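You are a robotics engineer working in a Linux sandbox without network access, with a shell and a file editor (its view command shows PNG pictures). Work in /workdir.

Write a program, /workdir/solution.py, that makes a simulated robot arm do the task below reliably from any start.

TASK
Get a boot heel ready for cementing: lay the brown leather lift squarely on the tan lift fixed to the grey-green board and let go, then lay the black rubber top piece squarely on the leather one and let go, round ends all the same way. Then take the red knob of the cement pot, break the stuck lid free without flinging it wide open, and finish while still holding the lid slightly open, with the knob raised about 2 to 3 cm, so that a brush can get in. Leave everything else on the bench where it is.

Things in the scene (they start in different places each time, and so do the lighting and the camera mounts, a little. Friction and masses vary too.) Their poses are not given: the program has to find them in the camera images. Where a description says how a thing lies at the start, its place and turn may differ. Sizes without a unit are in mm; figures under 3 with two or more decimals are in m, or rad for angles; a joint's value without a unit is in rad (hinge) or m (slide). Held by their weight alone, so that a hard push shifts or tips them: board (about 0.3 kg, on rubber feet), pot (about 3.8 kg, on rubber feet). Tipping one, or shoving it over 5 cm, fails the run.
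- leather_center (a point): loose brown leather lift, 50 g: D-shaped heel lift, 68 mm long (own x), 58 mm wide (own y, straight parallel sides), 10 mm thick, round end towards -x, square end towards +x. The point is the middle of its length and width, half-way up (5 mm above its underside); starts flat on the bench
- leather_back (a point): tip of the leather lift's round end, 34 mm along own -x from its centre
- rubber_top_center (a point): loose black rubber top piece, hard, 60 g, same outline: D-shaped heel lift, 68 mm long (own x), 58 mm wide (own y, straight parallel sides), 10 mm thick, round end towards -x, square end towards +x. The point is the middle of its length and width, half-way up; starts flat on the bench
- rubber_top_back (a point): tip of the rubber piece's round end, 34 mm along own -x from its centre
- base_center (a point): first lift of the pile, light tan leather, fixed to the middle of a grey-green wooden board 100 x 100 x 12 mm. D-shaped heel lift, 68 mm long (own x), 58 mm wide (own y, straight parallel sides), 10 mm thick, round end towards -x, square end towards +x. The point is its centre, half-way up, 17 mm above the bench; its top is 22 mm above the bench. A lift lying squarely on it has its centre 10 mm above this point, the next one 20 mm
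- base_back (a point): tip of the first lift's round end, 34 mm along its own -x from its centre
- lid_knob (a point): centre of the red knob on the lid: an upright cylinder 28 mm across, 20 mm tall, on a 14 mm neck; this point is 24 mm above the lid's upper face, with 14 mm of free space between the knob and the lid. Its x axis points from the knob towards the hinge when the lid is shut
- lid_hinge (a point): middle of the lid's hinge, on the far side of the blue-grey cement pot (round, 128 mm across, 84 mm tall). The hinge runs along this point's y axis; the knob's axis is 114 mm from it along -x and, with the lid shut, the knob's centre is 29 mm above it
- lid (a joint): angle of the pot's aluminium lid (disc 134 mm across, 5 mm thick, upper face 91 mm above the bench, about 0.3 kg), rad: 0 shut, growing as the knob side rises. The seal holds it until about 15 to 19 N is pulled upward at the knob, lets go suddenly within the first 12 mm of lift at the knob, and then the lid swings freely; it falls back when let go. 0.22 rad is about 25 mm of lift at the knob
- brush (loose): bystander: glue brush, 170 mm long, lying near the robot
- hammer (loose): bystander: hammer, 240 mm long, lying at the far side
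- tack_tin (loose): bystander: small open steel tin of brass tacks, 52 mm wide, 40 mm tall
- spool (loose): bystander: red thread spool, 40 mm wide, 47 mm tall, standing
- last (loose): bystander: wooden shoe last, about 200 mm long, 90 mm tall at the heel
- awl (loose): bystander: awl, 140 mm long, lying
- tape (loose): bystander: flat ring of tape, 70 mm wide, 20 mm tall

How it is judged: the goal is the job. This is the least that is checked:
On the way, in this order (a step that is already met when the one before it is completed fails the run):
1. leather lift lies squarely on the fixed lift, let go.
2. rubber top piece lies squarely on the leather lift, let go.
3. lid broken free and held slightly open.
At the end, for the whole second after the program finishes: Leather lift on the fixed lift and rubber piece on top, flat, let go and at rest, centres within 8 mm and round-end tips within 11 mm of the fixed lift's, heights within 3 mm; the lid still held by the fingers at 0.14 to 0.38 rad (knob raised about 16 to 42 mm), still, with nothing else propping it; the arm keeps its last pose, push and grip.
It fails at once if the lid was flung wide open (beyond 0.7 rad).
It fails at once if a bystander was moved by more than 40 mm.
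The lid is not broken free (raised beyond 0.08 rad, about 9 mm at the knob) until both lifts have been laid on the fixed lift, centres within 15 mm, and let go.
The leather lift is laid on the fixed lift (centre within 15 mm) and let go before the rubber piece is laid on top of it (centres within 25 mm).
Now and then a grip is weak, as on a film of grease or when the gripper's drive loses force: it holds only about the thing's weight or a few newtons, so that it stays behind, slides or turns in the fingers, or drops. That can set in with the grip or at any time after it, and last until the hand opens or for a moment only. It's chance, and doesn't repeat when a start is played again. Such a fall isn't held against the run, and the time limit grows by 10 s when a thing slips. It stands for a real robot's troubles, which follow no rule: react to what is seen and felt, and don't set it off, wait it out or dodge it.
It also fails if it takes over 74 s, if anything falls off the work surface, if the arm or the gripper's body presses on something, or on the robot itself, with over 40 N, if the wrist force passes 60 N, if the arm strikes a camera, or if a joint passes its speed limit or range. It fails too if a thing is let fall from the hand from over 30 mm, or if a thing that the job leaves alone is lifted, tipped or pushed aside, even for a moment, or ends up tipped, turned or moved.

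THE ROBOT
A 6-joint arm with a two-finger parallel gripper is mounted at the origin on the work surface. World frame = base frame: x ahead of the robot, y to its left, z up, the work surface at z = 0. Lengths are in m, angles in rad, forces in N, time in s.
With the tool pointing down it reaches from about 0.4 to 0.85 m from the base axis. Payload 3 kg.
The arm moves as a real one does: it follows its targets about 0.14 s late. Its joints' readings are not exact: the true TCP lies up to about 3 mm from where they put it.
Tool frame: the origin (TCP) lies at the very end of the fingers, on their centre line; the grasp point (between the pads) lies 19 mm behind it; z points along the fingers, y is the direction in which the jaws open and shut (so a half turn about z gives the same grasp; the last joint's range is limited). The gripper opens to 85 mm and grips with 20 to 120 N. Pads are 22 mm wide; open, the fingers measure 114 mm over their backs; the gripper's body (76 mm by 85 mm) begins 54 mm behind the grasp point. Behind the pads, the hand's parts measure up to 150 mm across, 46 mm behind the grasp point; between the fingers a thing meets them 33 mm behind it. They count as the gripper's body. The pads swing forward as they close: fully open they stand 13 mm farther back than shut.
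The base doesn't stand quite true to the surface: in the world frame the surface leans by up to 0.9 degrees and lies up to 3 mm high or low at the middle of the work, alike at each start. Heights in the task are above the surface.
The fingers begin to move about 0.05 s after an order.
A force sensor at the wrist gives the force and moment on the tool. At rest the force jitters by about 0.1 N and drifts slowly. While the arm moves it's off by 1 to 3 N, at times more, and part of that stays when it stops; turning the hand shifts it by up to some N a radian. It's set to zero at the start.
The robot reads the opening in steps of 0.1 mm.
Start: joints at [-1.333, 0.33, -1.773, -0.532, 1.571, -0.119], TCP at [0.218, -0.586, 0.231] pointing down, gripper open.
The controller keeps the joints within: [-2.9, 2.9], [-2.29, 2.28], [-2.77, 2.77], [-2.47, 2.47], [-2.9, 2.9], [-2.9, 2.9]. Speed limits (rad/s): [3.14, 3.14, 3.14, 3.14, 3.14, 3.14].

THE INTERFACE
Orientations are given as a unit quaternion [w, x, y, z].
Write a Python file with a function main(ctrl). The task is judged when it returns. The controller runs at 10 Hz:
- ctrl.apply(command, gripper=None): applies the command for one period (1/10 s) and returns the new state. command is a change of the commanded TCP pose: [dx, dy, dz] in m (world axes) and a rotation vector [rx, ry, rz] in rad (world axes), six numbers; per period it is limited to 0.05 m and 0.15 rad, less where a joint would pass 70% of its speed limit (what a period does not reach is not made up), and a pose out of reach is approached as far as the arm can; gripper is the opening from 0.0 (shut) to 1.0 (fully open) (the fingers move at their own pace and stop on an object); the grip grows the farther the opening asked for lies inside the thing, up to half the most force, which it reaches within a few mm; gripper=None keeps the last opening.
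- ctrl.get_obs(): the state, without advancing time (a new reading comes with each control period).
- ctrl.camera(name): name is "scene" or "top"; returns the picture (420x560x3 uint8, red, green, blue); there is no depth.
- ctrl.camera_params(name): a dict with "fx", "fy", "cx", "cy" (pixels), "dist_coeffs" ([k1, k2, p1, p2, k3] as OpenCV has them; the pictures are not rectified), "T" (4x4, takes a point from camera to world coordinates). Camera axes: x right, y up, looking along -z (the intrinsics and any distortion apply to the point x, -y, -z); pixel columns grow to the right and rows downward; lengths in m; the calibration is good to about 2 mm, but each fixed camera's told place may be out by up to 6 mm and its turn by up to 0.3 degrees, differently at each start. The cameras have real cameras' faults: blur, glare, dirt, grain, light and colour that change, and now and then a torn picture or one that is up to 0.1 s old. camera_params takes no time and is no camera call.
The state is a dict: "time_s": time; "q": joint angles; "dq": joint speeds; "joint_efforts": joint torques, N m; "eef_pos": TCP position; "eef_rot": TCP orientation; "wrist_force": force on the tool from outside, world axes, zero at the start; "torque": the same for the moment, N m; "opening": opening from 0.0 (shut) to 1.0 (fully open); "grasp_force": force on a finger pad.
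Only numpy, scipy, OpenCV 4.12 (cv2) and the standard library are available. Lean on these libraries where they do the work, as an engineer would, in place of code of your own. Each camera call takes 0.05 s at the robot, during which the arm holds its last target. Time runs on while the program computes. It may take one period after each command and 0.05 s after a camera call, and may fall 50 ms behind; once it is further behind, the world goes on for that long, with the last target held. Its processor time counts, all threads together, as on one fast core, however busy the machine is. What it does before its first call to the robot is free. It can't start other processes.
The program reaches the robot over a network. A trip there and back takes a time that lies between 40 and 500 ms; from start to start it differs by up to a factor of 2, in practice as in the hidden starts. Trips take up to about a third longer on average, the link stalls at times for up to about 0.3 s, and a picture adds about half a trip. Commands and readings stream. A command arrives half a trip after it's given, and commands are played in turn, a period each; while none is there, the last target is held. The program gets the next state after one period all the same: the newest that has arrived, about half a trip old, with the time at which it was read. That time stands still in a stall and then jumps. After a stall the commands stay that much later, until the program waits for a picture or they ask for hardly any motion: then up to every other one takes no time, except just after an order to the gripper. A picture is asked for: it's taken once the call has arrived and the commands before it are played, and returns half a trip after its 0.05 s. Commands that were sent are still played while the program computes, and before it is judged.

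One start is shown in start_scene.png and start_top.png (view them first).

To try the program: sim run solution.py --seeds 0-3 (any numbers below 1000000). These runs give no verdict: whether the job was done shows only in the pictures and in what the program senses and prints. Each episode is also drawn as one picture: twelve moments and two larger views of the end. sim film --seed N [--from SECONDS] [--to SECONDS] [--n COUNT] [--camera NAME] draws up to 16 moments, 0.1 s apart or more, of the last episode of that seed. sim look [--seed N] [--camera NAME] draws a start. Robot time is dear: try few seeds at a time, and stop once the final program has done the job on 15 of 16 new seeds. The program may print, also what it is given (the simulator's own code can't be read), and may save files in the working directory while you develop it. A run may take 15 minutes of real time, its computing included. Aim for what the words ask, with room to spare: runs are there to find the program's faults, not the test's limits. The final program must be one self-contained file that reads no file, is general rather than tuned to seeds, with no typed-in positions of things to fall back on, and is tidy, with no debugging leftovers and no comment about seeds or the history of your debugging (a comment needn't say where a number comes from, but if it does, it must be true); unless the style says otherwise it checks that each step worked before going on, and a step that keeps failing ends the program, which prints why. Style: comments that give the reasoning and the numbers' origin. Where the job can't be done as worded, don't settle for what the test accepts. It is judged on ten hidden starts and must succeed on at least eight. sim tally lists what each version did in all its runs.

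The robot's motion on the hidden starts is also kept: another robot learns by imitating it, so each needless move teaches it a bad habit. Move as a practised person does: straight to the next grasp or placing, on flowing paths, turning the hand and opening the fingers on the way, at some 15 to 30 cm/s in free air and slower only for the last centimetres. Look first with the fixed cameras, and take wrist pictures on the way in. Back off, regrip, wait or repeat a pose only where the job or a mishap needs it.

View /workdir/start_scene.png

View /workdir/start_top.png

```bash
cd /workdir; ls -la; sim --help; which sim; nproc; python3 -c "import cv2,scipy,numpy;print(cv2.__version__,scipy.__version__,numpy.__version__)"; python3 -c "import matplotlib"
```

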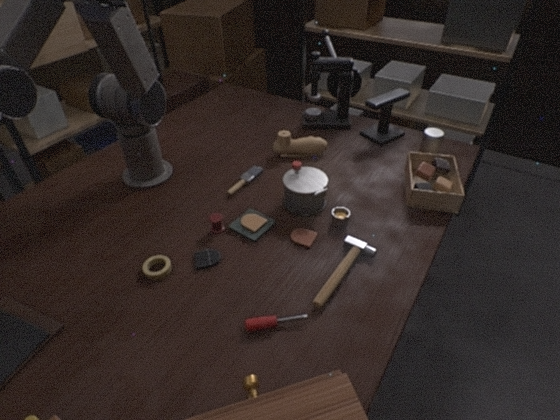

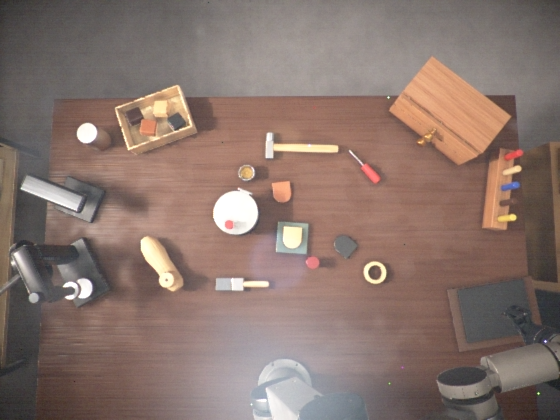

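```text
total 740
drwxr-xr-x  3 agent agent   4096 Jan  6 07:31 .
drwxr-xr-x 23 root  root    4096 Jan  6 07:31 ..
drwxr-xr-x  2 agent agent   4096 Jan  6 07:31 pics
-rw-r--r--  1 agent agent 429050 Jan  1  1970 start_scene.png
-rw-r--r--  1 agent agent 314407 Jan  1  1970 start_top.png
usage: sim [-h] {run,look,film,tally} ...

positional arguments:
  {run,look,film,tally}

options:
  -h, --help            show this help message and exit
/bin/sim
4
4.12.0 1.16.1 2.3.5
Traceback (most recent call last):
  File "<string>", line 1, in <module>
    import matplotlib
ModuleNotFoundError: No module named 'matplotlib'
```

```bash
cd /workdir; for c in run look film tally; do sim $c --help; done; ls pics; python3 -c "
import cv2
a=cv2.imread('start_top.png')[130:310,190:410];b=cv2.imread('start_scene.png')[140:320,170:390]
cv2.imwrite('/tmp/z.png',cv2.resize(cv2.hconcat([a,cv2.convertScaleAbs(b,alpha=2)]),None,fx=4,fy=4,interpolation=cv2.INTER_CUBIC))"
```

View /tmp/z.png

```text
usage: sim run [-h] [--seeds SEEDS] [--film] program

positional arguments:
  program

options:
  -h, --help     show this help message and exit
  --seeds SEEDS
  --film
usage: sim look [-h] [--seed SEED] [--camera CAMERA]

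options:
  -h, --help       show this help message and exit
  --seed SEED
  --camera CAMERA
usage: sim film [-h] [--seed SEED] [--from START] [--to STOP] [--n N]
                [--camera CAMERA]

options:
  -h, --help       show this help message and exit
  --seed SEED
  --from START
  --to STOP
  --n N
  --camera CAMERA
usage: sim tally [-h] [program]

positional arguments:
  program

options:
  -h, --help  show this help message and exit
```

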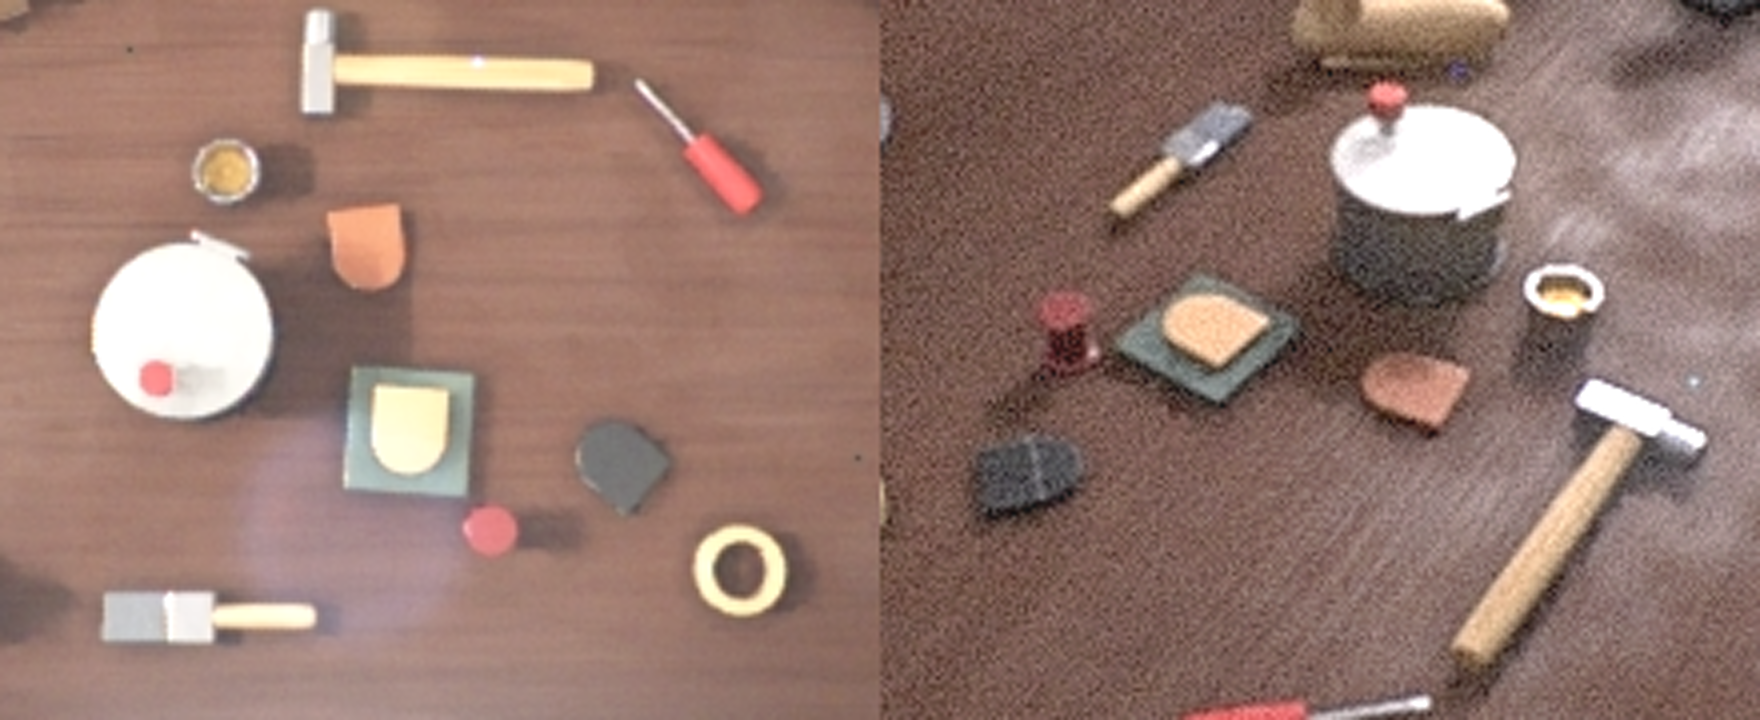

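```bash
cd /workdir; mkdir -p dev data; cat > dev/probe.py <<'E'
import numpy as np, cv2, pickle, time, os
def main(ctrl):
    o=ctrl.get_obs(); print(o)
    d={'p':{n:ctrl.camera_params(n) for n in('top','scene')},'im':[]}
    print(d['p'])
    for n in('top','scene','top','scene'):
        d['im'].append((n,ctrl.camera(n))); print(n,ctrl.get_obs()['time_s'])
    k=len(os.listdir('/workdir/data'))
    pickle.dump(d,open('/workdir/data/p%03d.pkl'%k,'wb'))
E
time sim run dev/probe.py --seeds 0; time sim look --seed 1; sim look --seed 1 --camera top; ls -la pics data
```

```text
seed 0: ran (1.92 s)
  peaks (forces smoothed over 0.04 s; joint_speed as a share of its limit): {'wrist_N': 0.02, 'joint_speed': 0.0}
  printed:
    {'time_s': 0.0, 'q': array([-1.33290986,  0.3303725 , -1.7732462 , -0.53166353,  1.57080018,
           -0.11905138]), 'dq': array([ 6.33344068e-04, -3.19783650e-04, -9.58547567e-04, -3.16166103e-04,
           -7.51468051e-04,  5.15813893e-05]), 'joint_efforts': array([-2.06090871e-01, -3.69590264e+01,  2.31728187e+01, -5.67084884e+00,
           -5.51884394e-03,  9.05401194e-03]), 'eef_pos': array([ 0.21828682, -0.58539825,  0.23075212]), 'eef_rot': array([-3.86099587e-04,  8.21403150e-01, -5.70347727e-01, -4.32041143e-04]), 'wrist_force': array([0., 0., 0.]), 'torque': array([-6.65589026e-05, -9.36505024e-04,  5.66501628e-04]), 'grasp_force': 0.0, 'opening': 1.000526932084309}
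    {'top': {'fx': 379.715, 'fy': 379.2775, 'cx': 279.8675, 'cy': 208.49375, 'dist_coeffs': array([-0.05389,  0.05909, -0.00084,  0.00067, -0.01916]), 'T': array([[-0.00733405,  0.99257044, -0.12145009,  0.43518391],
           [-0.99991021, -0.00864152, -0.01024228, -0.02754832],
           [-0.0112157 ,  0.12136407,  0.99254469,  1.22686549],
           [ 0.        ,  0.        ,  0.        ,  1.        ]])}, 'scene': {'fx': 376.075, 'fy': 375.90000000000003, 'cx': 280.375, 'cy': 209.85, 'dist_coeffs': array([-0.028 ,  0.0185,  0.    ,  0.    ,  0.    ]), 'T': array([[ 0.85610017, -0.34964566,  0.38057905,  0.9528157 ],
           [ 0.51675512,  0.56840487, -0.64021876, -0.65968528],
           [ 0.00752672,  0.74475756,  0.66729268,  0.77483041],
           [ 0.        ,  0.        ,  0.        ,  1.        ]])}}
    top 0.1167
    scene 0.25
    top 0.4417
    scene 0.5833
1 run
picture: /workdir/pics/look_1.png
picture: /workdir/pics/look_2.png
data:
total 2768
drwxr-xr-x 2 agent agent    4096 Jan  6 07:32 .
drwxr-xr-x 5 agent agent    4096 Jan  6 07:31 ..
-rw-r--r-- 1 agent agent 2823387 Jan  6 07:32 p000.pkl

pics:
total 692
drwxr-xr-x 2 agent agent   4096 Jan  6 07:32 .
drwxr-xr-x 5 agent agent   4096 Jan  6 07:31 ..
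-rw-r--r-- 1 agent agent 410085 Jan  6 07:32 look_1.png
-rw-r--r-- 1 agent agent 284887 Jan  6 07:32 look_2.png

real	0m7.567s
user	0m0.043s
sys	0m0.001s

real	0m3.429s
user	0m0.036s
sys	0m0.004s
```

```bash
cd /workdir; sim run dev/probe.py --seeds 1-23 | grep -E "seed|top 0|scene 0" | paste - - - - - ; python3 -c "
import cv2,pickle,glob,numpy as np
fs=sorted(glob.glob('data/p*.pkl'));ds=[pickle.load(open(f,'rb')) for f in fs]
for k,nm,sl in((0,'t',np.s_[90:330,130:450]),(1,'s',np.s_[110:350,110:430])):
  for j in range(2):
    ims=[cv2.resize(d['im'][k][1][sl][...,::-1],None,fx=1.5,fy=1.5,interpolation=cv2.INTER_CUBIC) for d in ds[12*j:12*j+12]]
    cv2.imwrite(f'/tmp/{nm}{j}.png',cv2.vconcat([cv2.hconcat(ims[i:i+4]) for i in range(0,12,4)]))
for d in ds: print(d['p']['top']['T'][:3,3].round(3),d['p']['scene']['T'][:3,3].round(3), d['p']['top']['fx'])
"
```

View /tmp/t0.png

View /tmp/t1.png

View /tmp/s0.png

```text
seed 1: ran (1.76 s)	    top 0.0917	    scene 0.2167	    top 0.3167	    scene 0.4333
seed 2: ran (1.86 s)	    top 0.1083	    scene 0.25	    top 0.3917	    scene 0.525
seed 3: ran (1.92 s)	    top 0.1167	    scene 0.275	    top 0.425	    scene 0.5833
seed 4: ran (1.93 s)	    top 0.1167	    scene 0.2833	    top 0.4417	    scene 0.6
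seed 5: ran (2.06 s)	    top 0.1167	    scene 0.4583	    top 0.5917	    scene 0.7333
seed 6: ran (1.91 s)	    top 0.1083	    scene 0.275	    top 0.4333	    scene 0.575
seed 7: ran (1.8 s)	    top 0.0917	    scene 0.225	    top 0.35	    scene 0.475
seed 8: ran (1.97 s)	    top 0.1333	    scene 0.3083	    top 0.475	    scene 0.6333
seed 9: ran (1.86 s)	    top 0.1167	    scene 0.25	    top 0.3917	    scene 0.5333
seed 10: ran (1.83 s)	    top 0.1	    scene 0.2417	    top 0.375	    scene 0.5
seed 11: ran (1.76 s)	    top 0.1	    scene 0.2167	    top 0.3333	    scene 0.4417
seed 12: ran (1.76 s)	    top 0.1	    scene 0.2167	    top 0.325	    scene 0.4417
seed 13: ran (1.82 s)	    top 0.0917	    scene 0.2417	    top 0.375	    scene 0.5
seed 14: ran (1.87 s)	    top 0.1083	    scene 0.25	    top 0.4	    scene 0.5333
seed 15: ran (1.81 s)	    top 0.1083	    scene 0.225	    top 0.3583	    scene 0.4833
seed 16: ran (1.84 s)	    top 0.1083	    scene 0.2417	    top 0.3833	    scene 0.5167
seed 17: ran (1.78 s)	    top 0.1	    scene 0.2167	    top 0.3333	    scene 0.4667
seed 18: ran (1.93 s)	    top 0.125	    scene 0.2833	    top 0.4417	    scene 0.6
seed 19: ran (1.97 s)	    top 0.2333	    scene 0.375	    top 0.5083	    scene 0.6333
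seed 20: ran (1.78 s)	    top 0.1083	    scene 0.2167	    top 0.3417	    scene 0.4583
seed 21: ran (1.85 s)	    top 0.1083	    scene 0.25	    top 0.3833	    scene 0.525
seed 22: ran (1.93 s)	    top 0.125	    scene 0.2833	    top 0.4333	    scene 0.6
seed 23: ran (1.91 s)	    top 0.1167	    scene 0.2667	    top 0.4167	    scene 0.575
[ 0.435 -0.028  1.227] [ 0.953 -0.66   0.775] 379.715
[ 0.418 -0.017  1.248] [ 0.956 -0.681  0.736] 379.715
[ 0.442 -0.017  1.254] [ 0.971 -0.669  0.762] 379.715
[ 0.429 -0.     1.254] [ 0.972 -0.653  0.761] 379.715
[ 0.419 -0.03   1.251] [ 0.969 -0.644  0.762] 379.715
[ 0.428 -0.005  1.239] [ 0.959 -0.672  0.761] 379.715
[ 0.455 -0.031  1.241] [ 0.954 -0.665  0.767] 379.715
[ 0.45  -0.009  1.244] [ 0.986 -0.66   0.735] 379.715
[ 0.414 -0.026  1.232] [ 0.947 -0.676  0.736] 379.715
[ 0.428 -0.018  1.253] [ 0.96  -0.652  0.748] 379.715
[ 0.454 -0.027  1.258] [ 0.956 -0.655  0.759] 379.715
[ 0.425 -0.026  1.259] [ 0.948 -0.643  0.76 ] 379.715
[ 0.437 -0.011  1.241] [ 0.959 -0.654  0.771] 379.715
[ 0.452 -0.02   1.255] [ 0.977 -0.658  0.764] 379.715
[ 0.449 -0.018  1.246] [ 0.972 -0.67   0.754] 379.715
[ 0.425 -0.013  1.253] [ 0.955 -0.684  0.746] 379.715
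[ 0.429 -0.04   1.25 ] [ 0.977 -0.663  0.747] 379.715
[ 0.456 -0.005  1.238] [ 0.966 -0.675  0.76 ] 379.715
[ 0.438 -0.035  1.251] [ 0.965 -0.656  0.741] 379.715
[ 0.451 -0.025  1.247] [ 0.982 -0.665  0.75 ] 379.715
[ 4.500e-01 -1.000e-03  1.254e+00] [ 0.965 -0.675  0.776] 379.715
[ 4.500e-01 -1.000e-03  1.238e+00] [ 0.954 -0.679  0.775] 379.715
[ 0.422 -0.029  1.225] [ 0.965 -0.643  0.769] 379.715
[ 0.44  -0.014  1.261] [ 0.959 -0.655  0.751] 379.715
```

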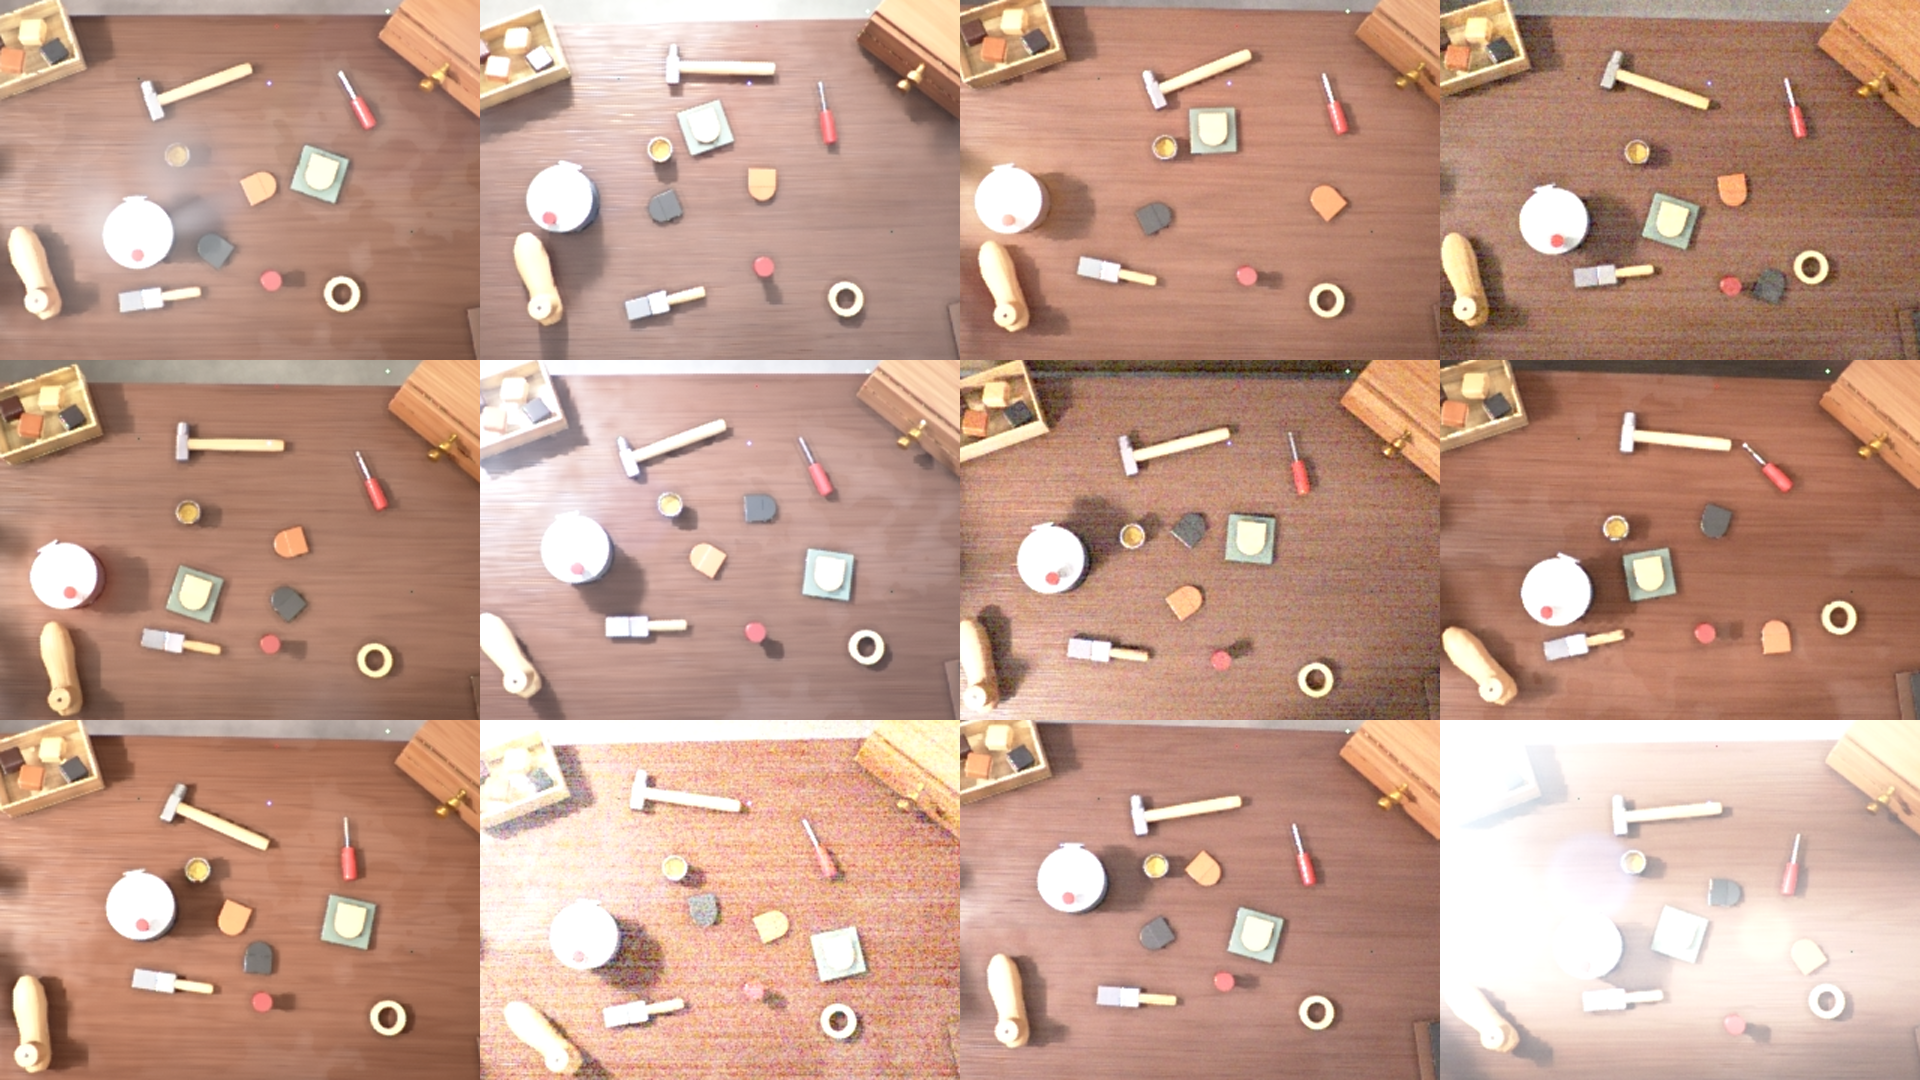

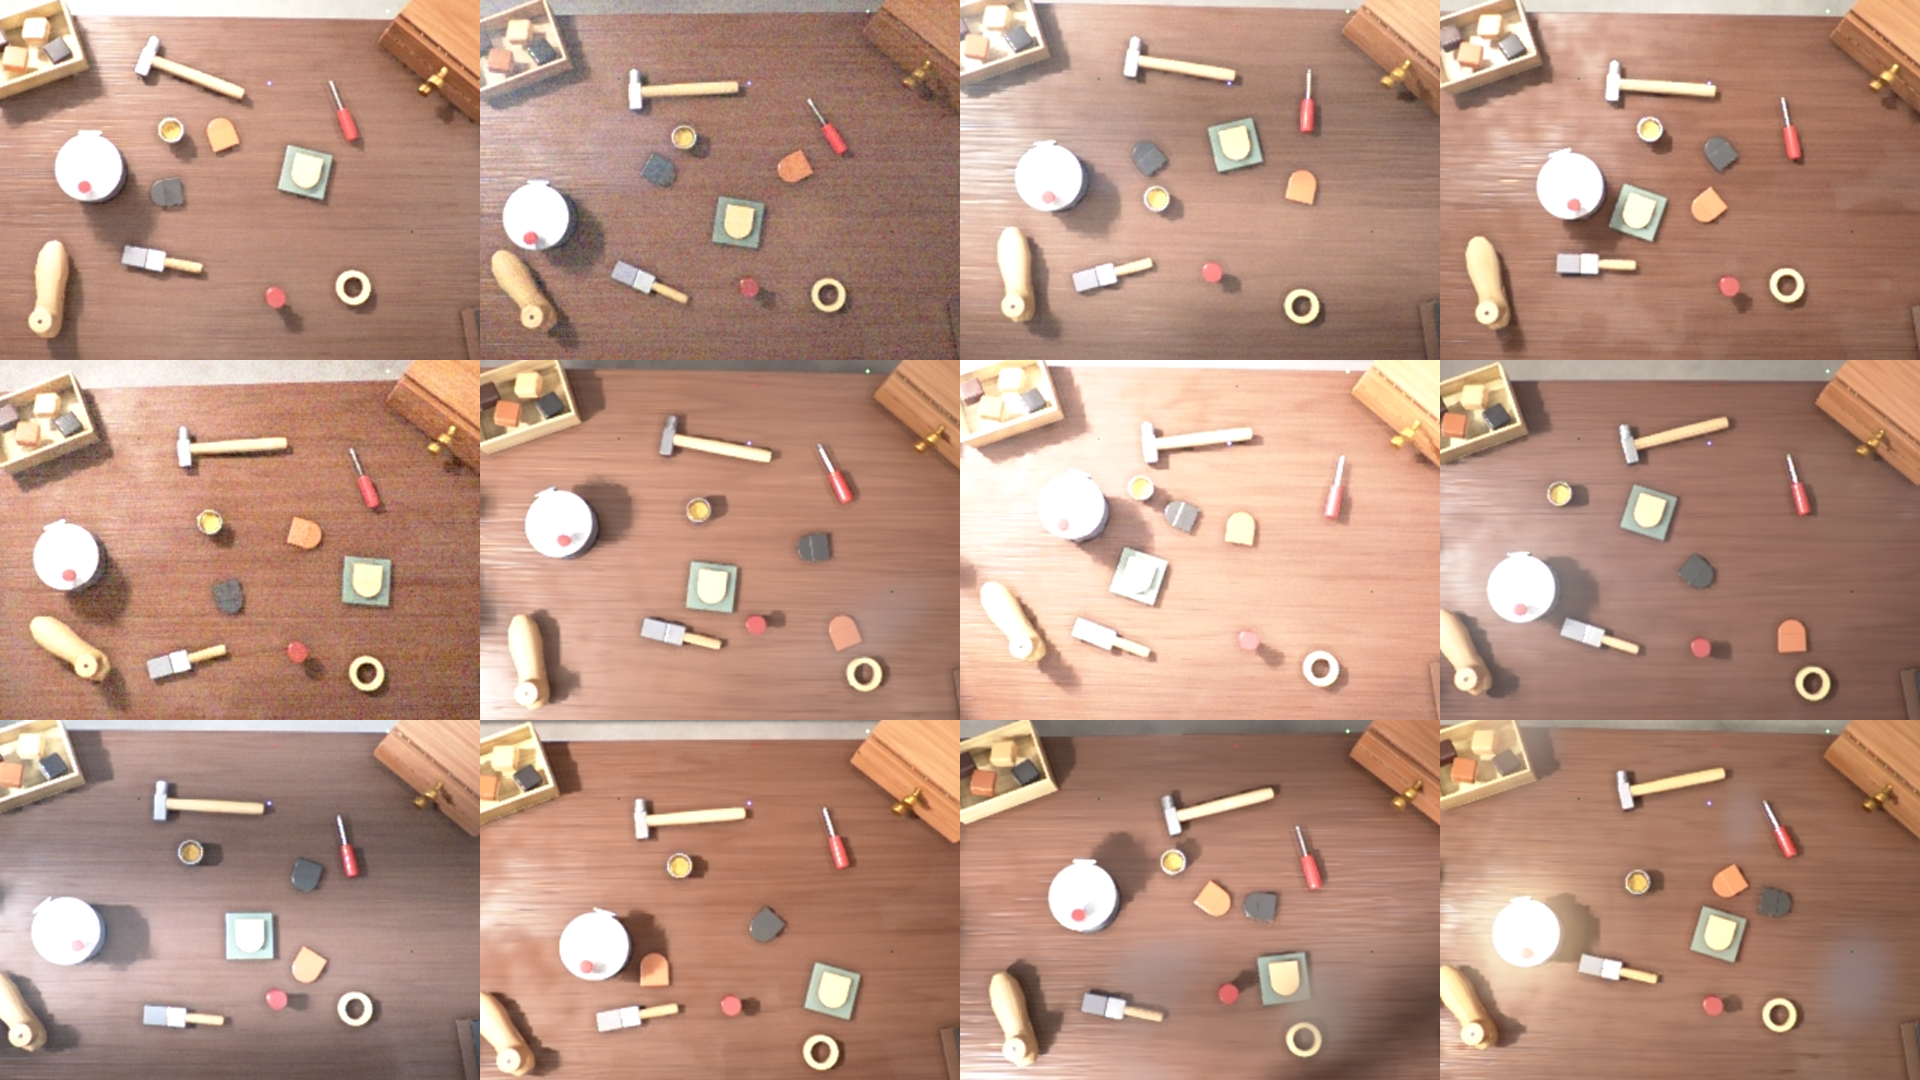

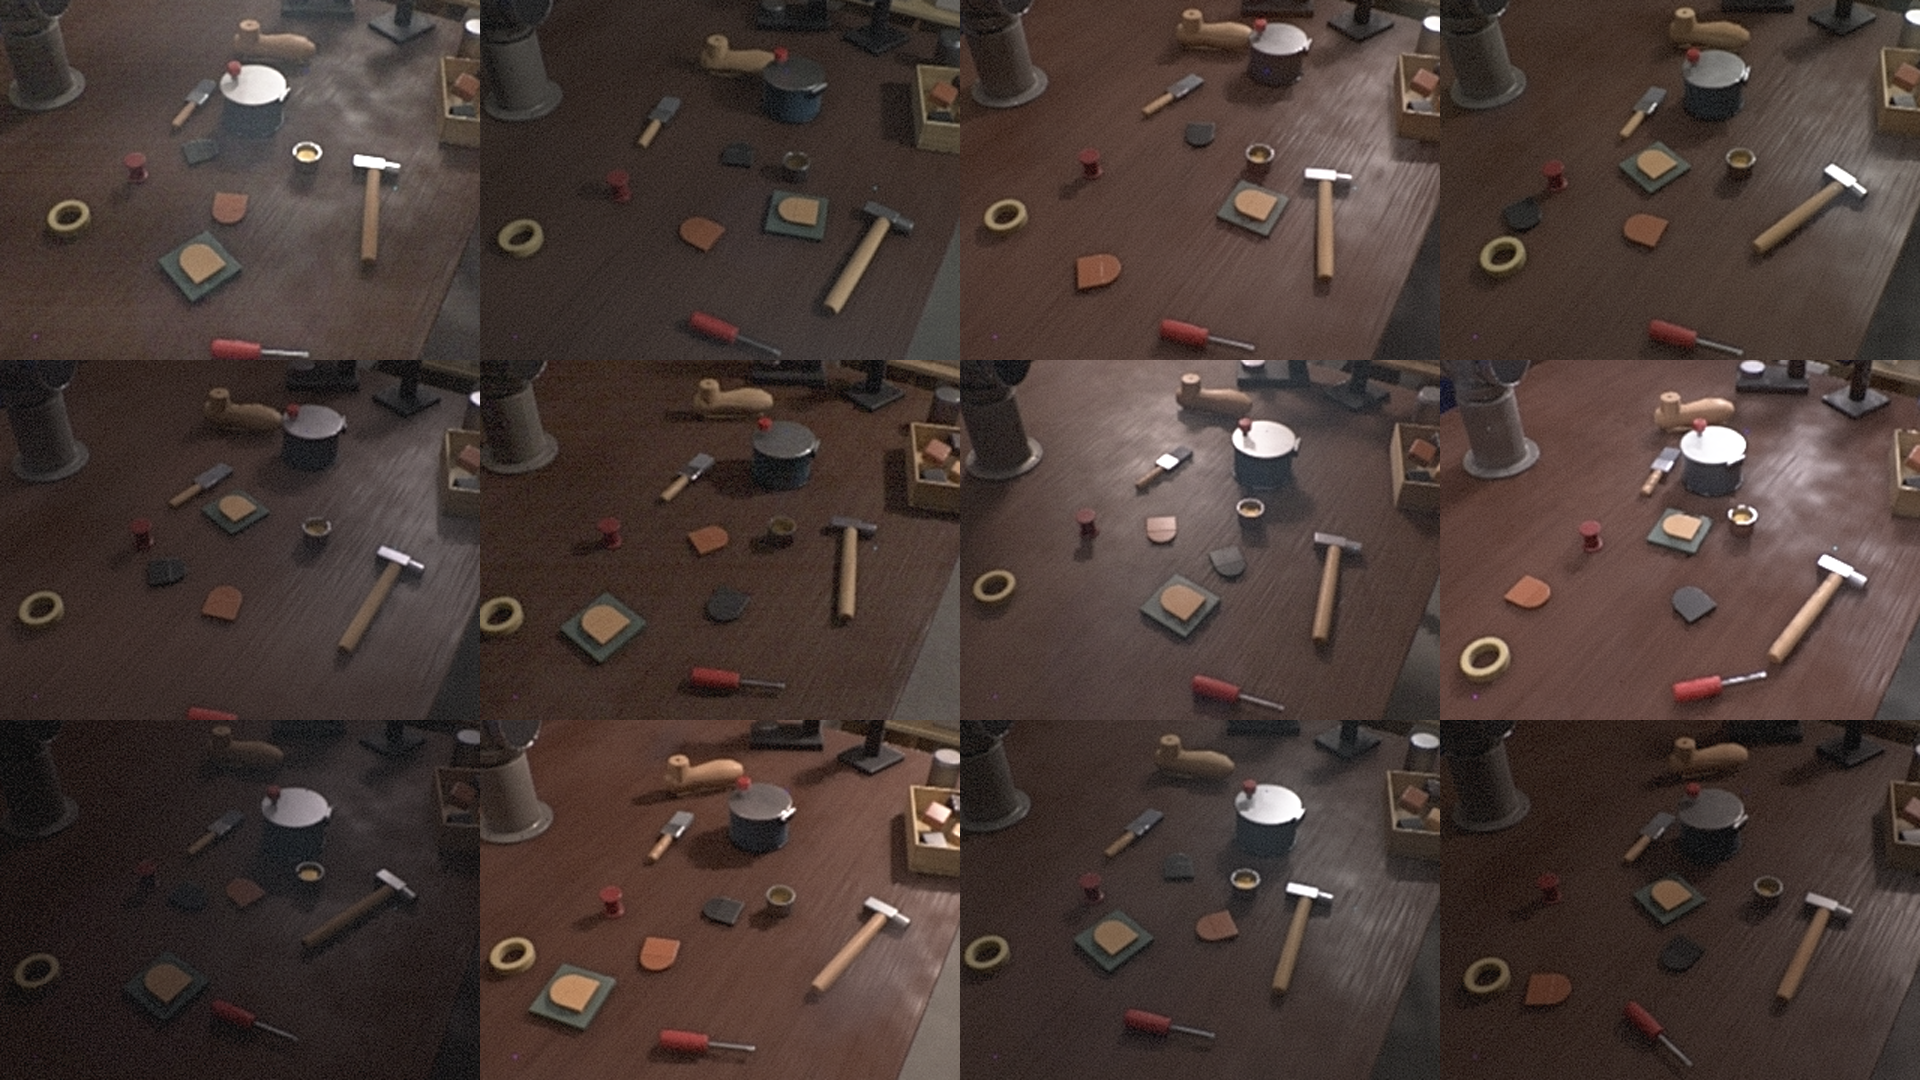

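```bash
cd /workdir; cat > dev/rect.py <<'E'
import cv2,pickle,glob,numpy as np
fs=sorted(glob.glob('data/p*.pkl'));ds=[pickle.load(open(f,'rb')) for f in fs]
def proj(p,P):
    T=p['T'];c=(P-T[:3,3])@T[:3,:3];x=c[...,0]/-c[...,2];y=c[...,1]/c[...,2]
    k1,k2,p1,p2,k3=p['dist_coeffs'];r=x*x+y*y;f=1+r*(k1+r*(k2+r*k3))
    return np.stack([p['fx']*(x*f+2*p1*x*y+p2*(r+2*x*x))+p['cx'],p['fy']*(y*f+p1*(r+2*y*y)+2*p2*x*y)+p['cy']],-1).astype('f4')
X,Y=np.meshgrid(np.arange(.85,.3,-.002),np.arange(.45,-.4,-.002),indexing='ij')
P=np.stack([X,Y,0*X+.01],-1)
rows=[]
for i,d in enumerate(ds):
    print(i,[ (round(float(np.std(d['im'][k][1].astype(float)-d['im'][k+2][1])/1.41),1), round(d['im'][k][1].mean(),1),round(d['im'][k+2][1].mean(),1)) for k in (0,1)])
for i in (0,8,9,11,18,22,21,3):
    d=ds[i];r=[]
    for k,n in enumerate(('top','scene')):
        im=(d['im'][k][1].astype('f4')+d['im'][k+2][1])/2
        o=cv2.remap(im,proj(d['p'][n],P),None,cv2.INTER_LINEAR)
        lo,hi=np.percentile(o,[.2,99.5]);r.append(np.clip((o-lo)/(hi-lo)*255,0,255).astype('u1')[...,::-1])
    rows.append(cv2.hconcat(r))
cv2.imwrite('/tmp/r.png',cv2.vconcat([cv2.hconcat(rows[i:i+2]) for i in range(0,8,2)]))
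E
python3 dev/rect.py
```

View /tmp/r.png

```text
0 [(1.1, np.float64(137.3), np.float64(133.5)), (7.1, np.float64(64.6), np.float64(65.5))]
1 [(0.9, np.float64(143.8), np.float64(143.8)), (5.1, np.float64(51.8), np.float64(51.7))]
2 [(2.6, np.float64(124.4), np.float64(123.2)), (4.8, np.float64(60.6), np.float64(60.5))]
3 [(9.1, np.float64(113.5), np.float64(121.0)), (5.1, np.float64(53.7), np.float64(53.8))]
4 [(5.9, np.float64(116.8), np.float64(118.9)), (6.3, np.float64(43.8), np.float64(43.9))]
5 [(1.3, np.float64(168.3), np.float64(170.4)), (5.6, np.float64(55.2), np.float64(55.2))]
6 [(10.1, np.float64(132.1), np.float64(132.3)), (4.8, np.float64(63.1), np.float64(63.2))]
7 [(6.6, np.float64(100.0), np.float64(102.4)), (4.0, np.float64(76.9), np.float64(76.9))]
8 [(0.8, np.float64(129.9), np.float64(129.7)), (7.4, np.float64(28.1), np.float64(28.1))]
9 [(13.1, np.float64(191.7), np.float64(195.2)), (4.3, np.float64(73.2), np.float64(73.2))]
10 [(2.6, np.float64(140.3), np.float64(140.3)), (5.4, np.float64(48.6), np.float64(48.6))]
11 [(8.5, np.float64(203.5), np.float64(200.0)), (6.1, np.float64(41.2), np.float64(41.2))]
12 [(2.6, np.float64(149.1), np.float64(144.7)), (3.9, np.float64(79.2), np.float64(79.2))]
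13 [(6.8, np.float64(115.8), np.float64(117.1)), (4.3, np.float64(71.9), np.float64(71.9))]
14 [(10.0, np.float64(143.3), np.float64(144.0)), (7.1, np.float64(60.3), np.float64(59.5))]
15 [(2.6, np.float64(133.9), np.float64(141.5)), (6.5, np.float64(37.9), np.float64(37.8))]
16 [(7.2, np.float64(142.0), np.float64(142.2)), (5.2, np.float64(50.3), np.float64(50.2))]
17 [(2.0, np.float64(135.0), np.float64(136.0)), (5.5, np.float64(48.5), np.float64(48.5))]
18 [(4.7, np.float64(175.6), np.float64(187.8)), (6.9, np.float64(40.8), np.float64(40.4))]
19 [(0.7, np.float64(118.8), np.float64(118.2)), (4.5, np.float64(66.0), np.float64(65.9))]
20 [(15.1, np.float64(132.2), np.float64(142.2)), (7.3, np.float64(28.1), np.float64(28.1))]
21 [(1.3, np.float64(129.5), np.float64(128.9)), (7.6, np.float64(28.5), np.float64(28.5))]
22 [(19.7, np.float64(130.7), np.float64(119.8)), (5.0, np.float64(59.6), np.float64(59.6))]
23 [(1.2, np.float64(122.1), np.float64(118.0)), (6.3, np.float64(37.9), np.float64(37.8))]
```

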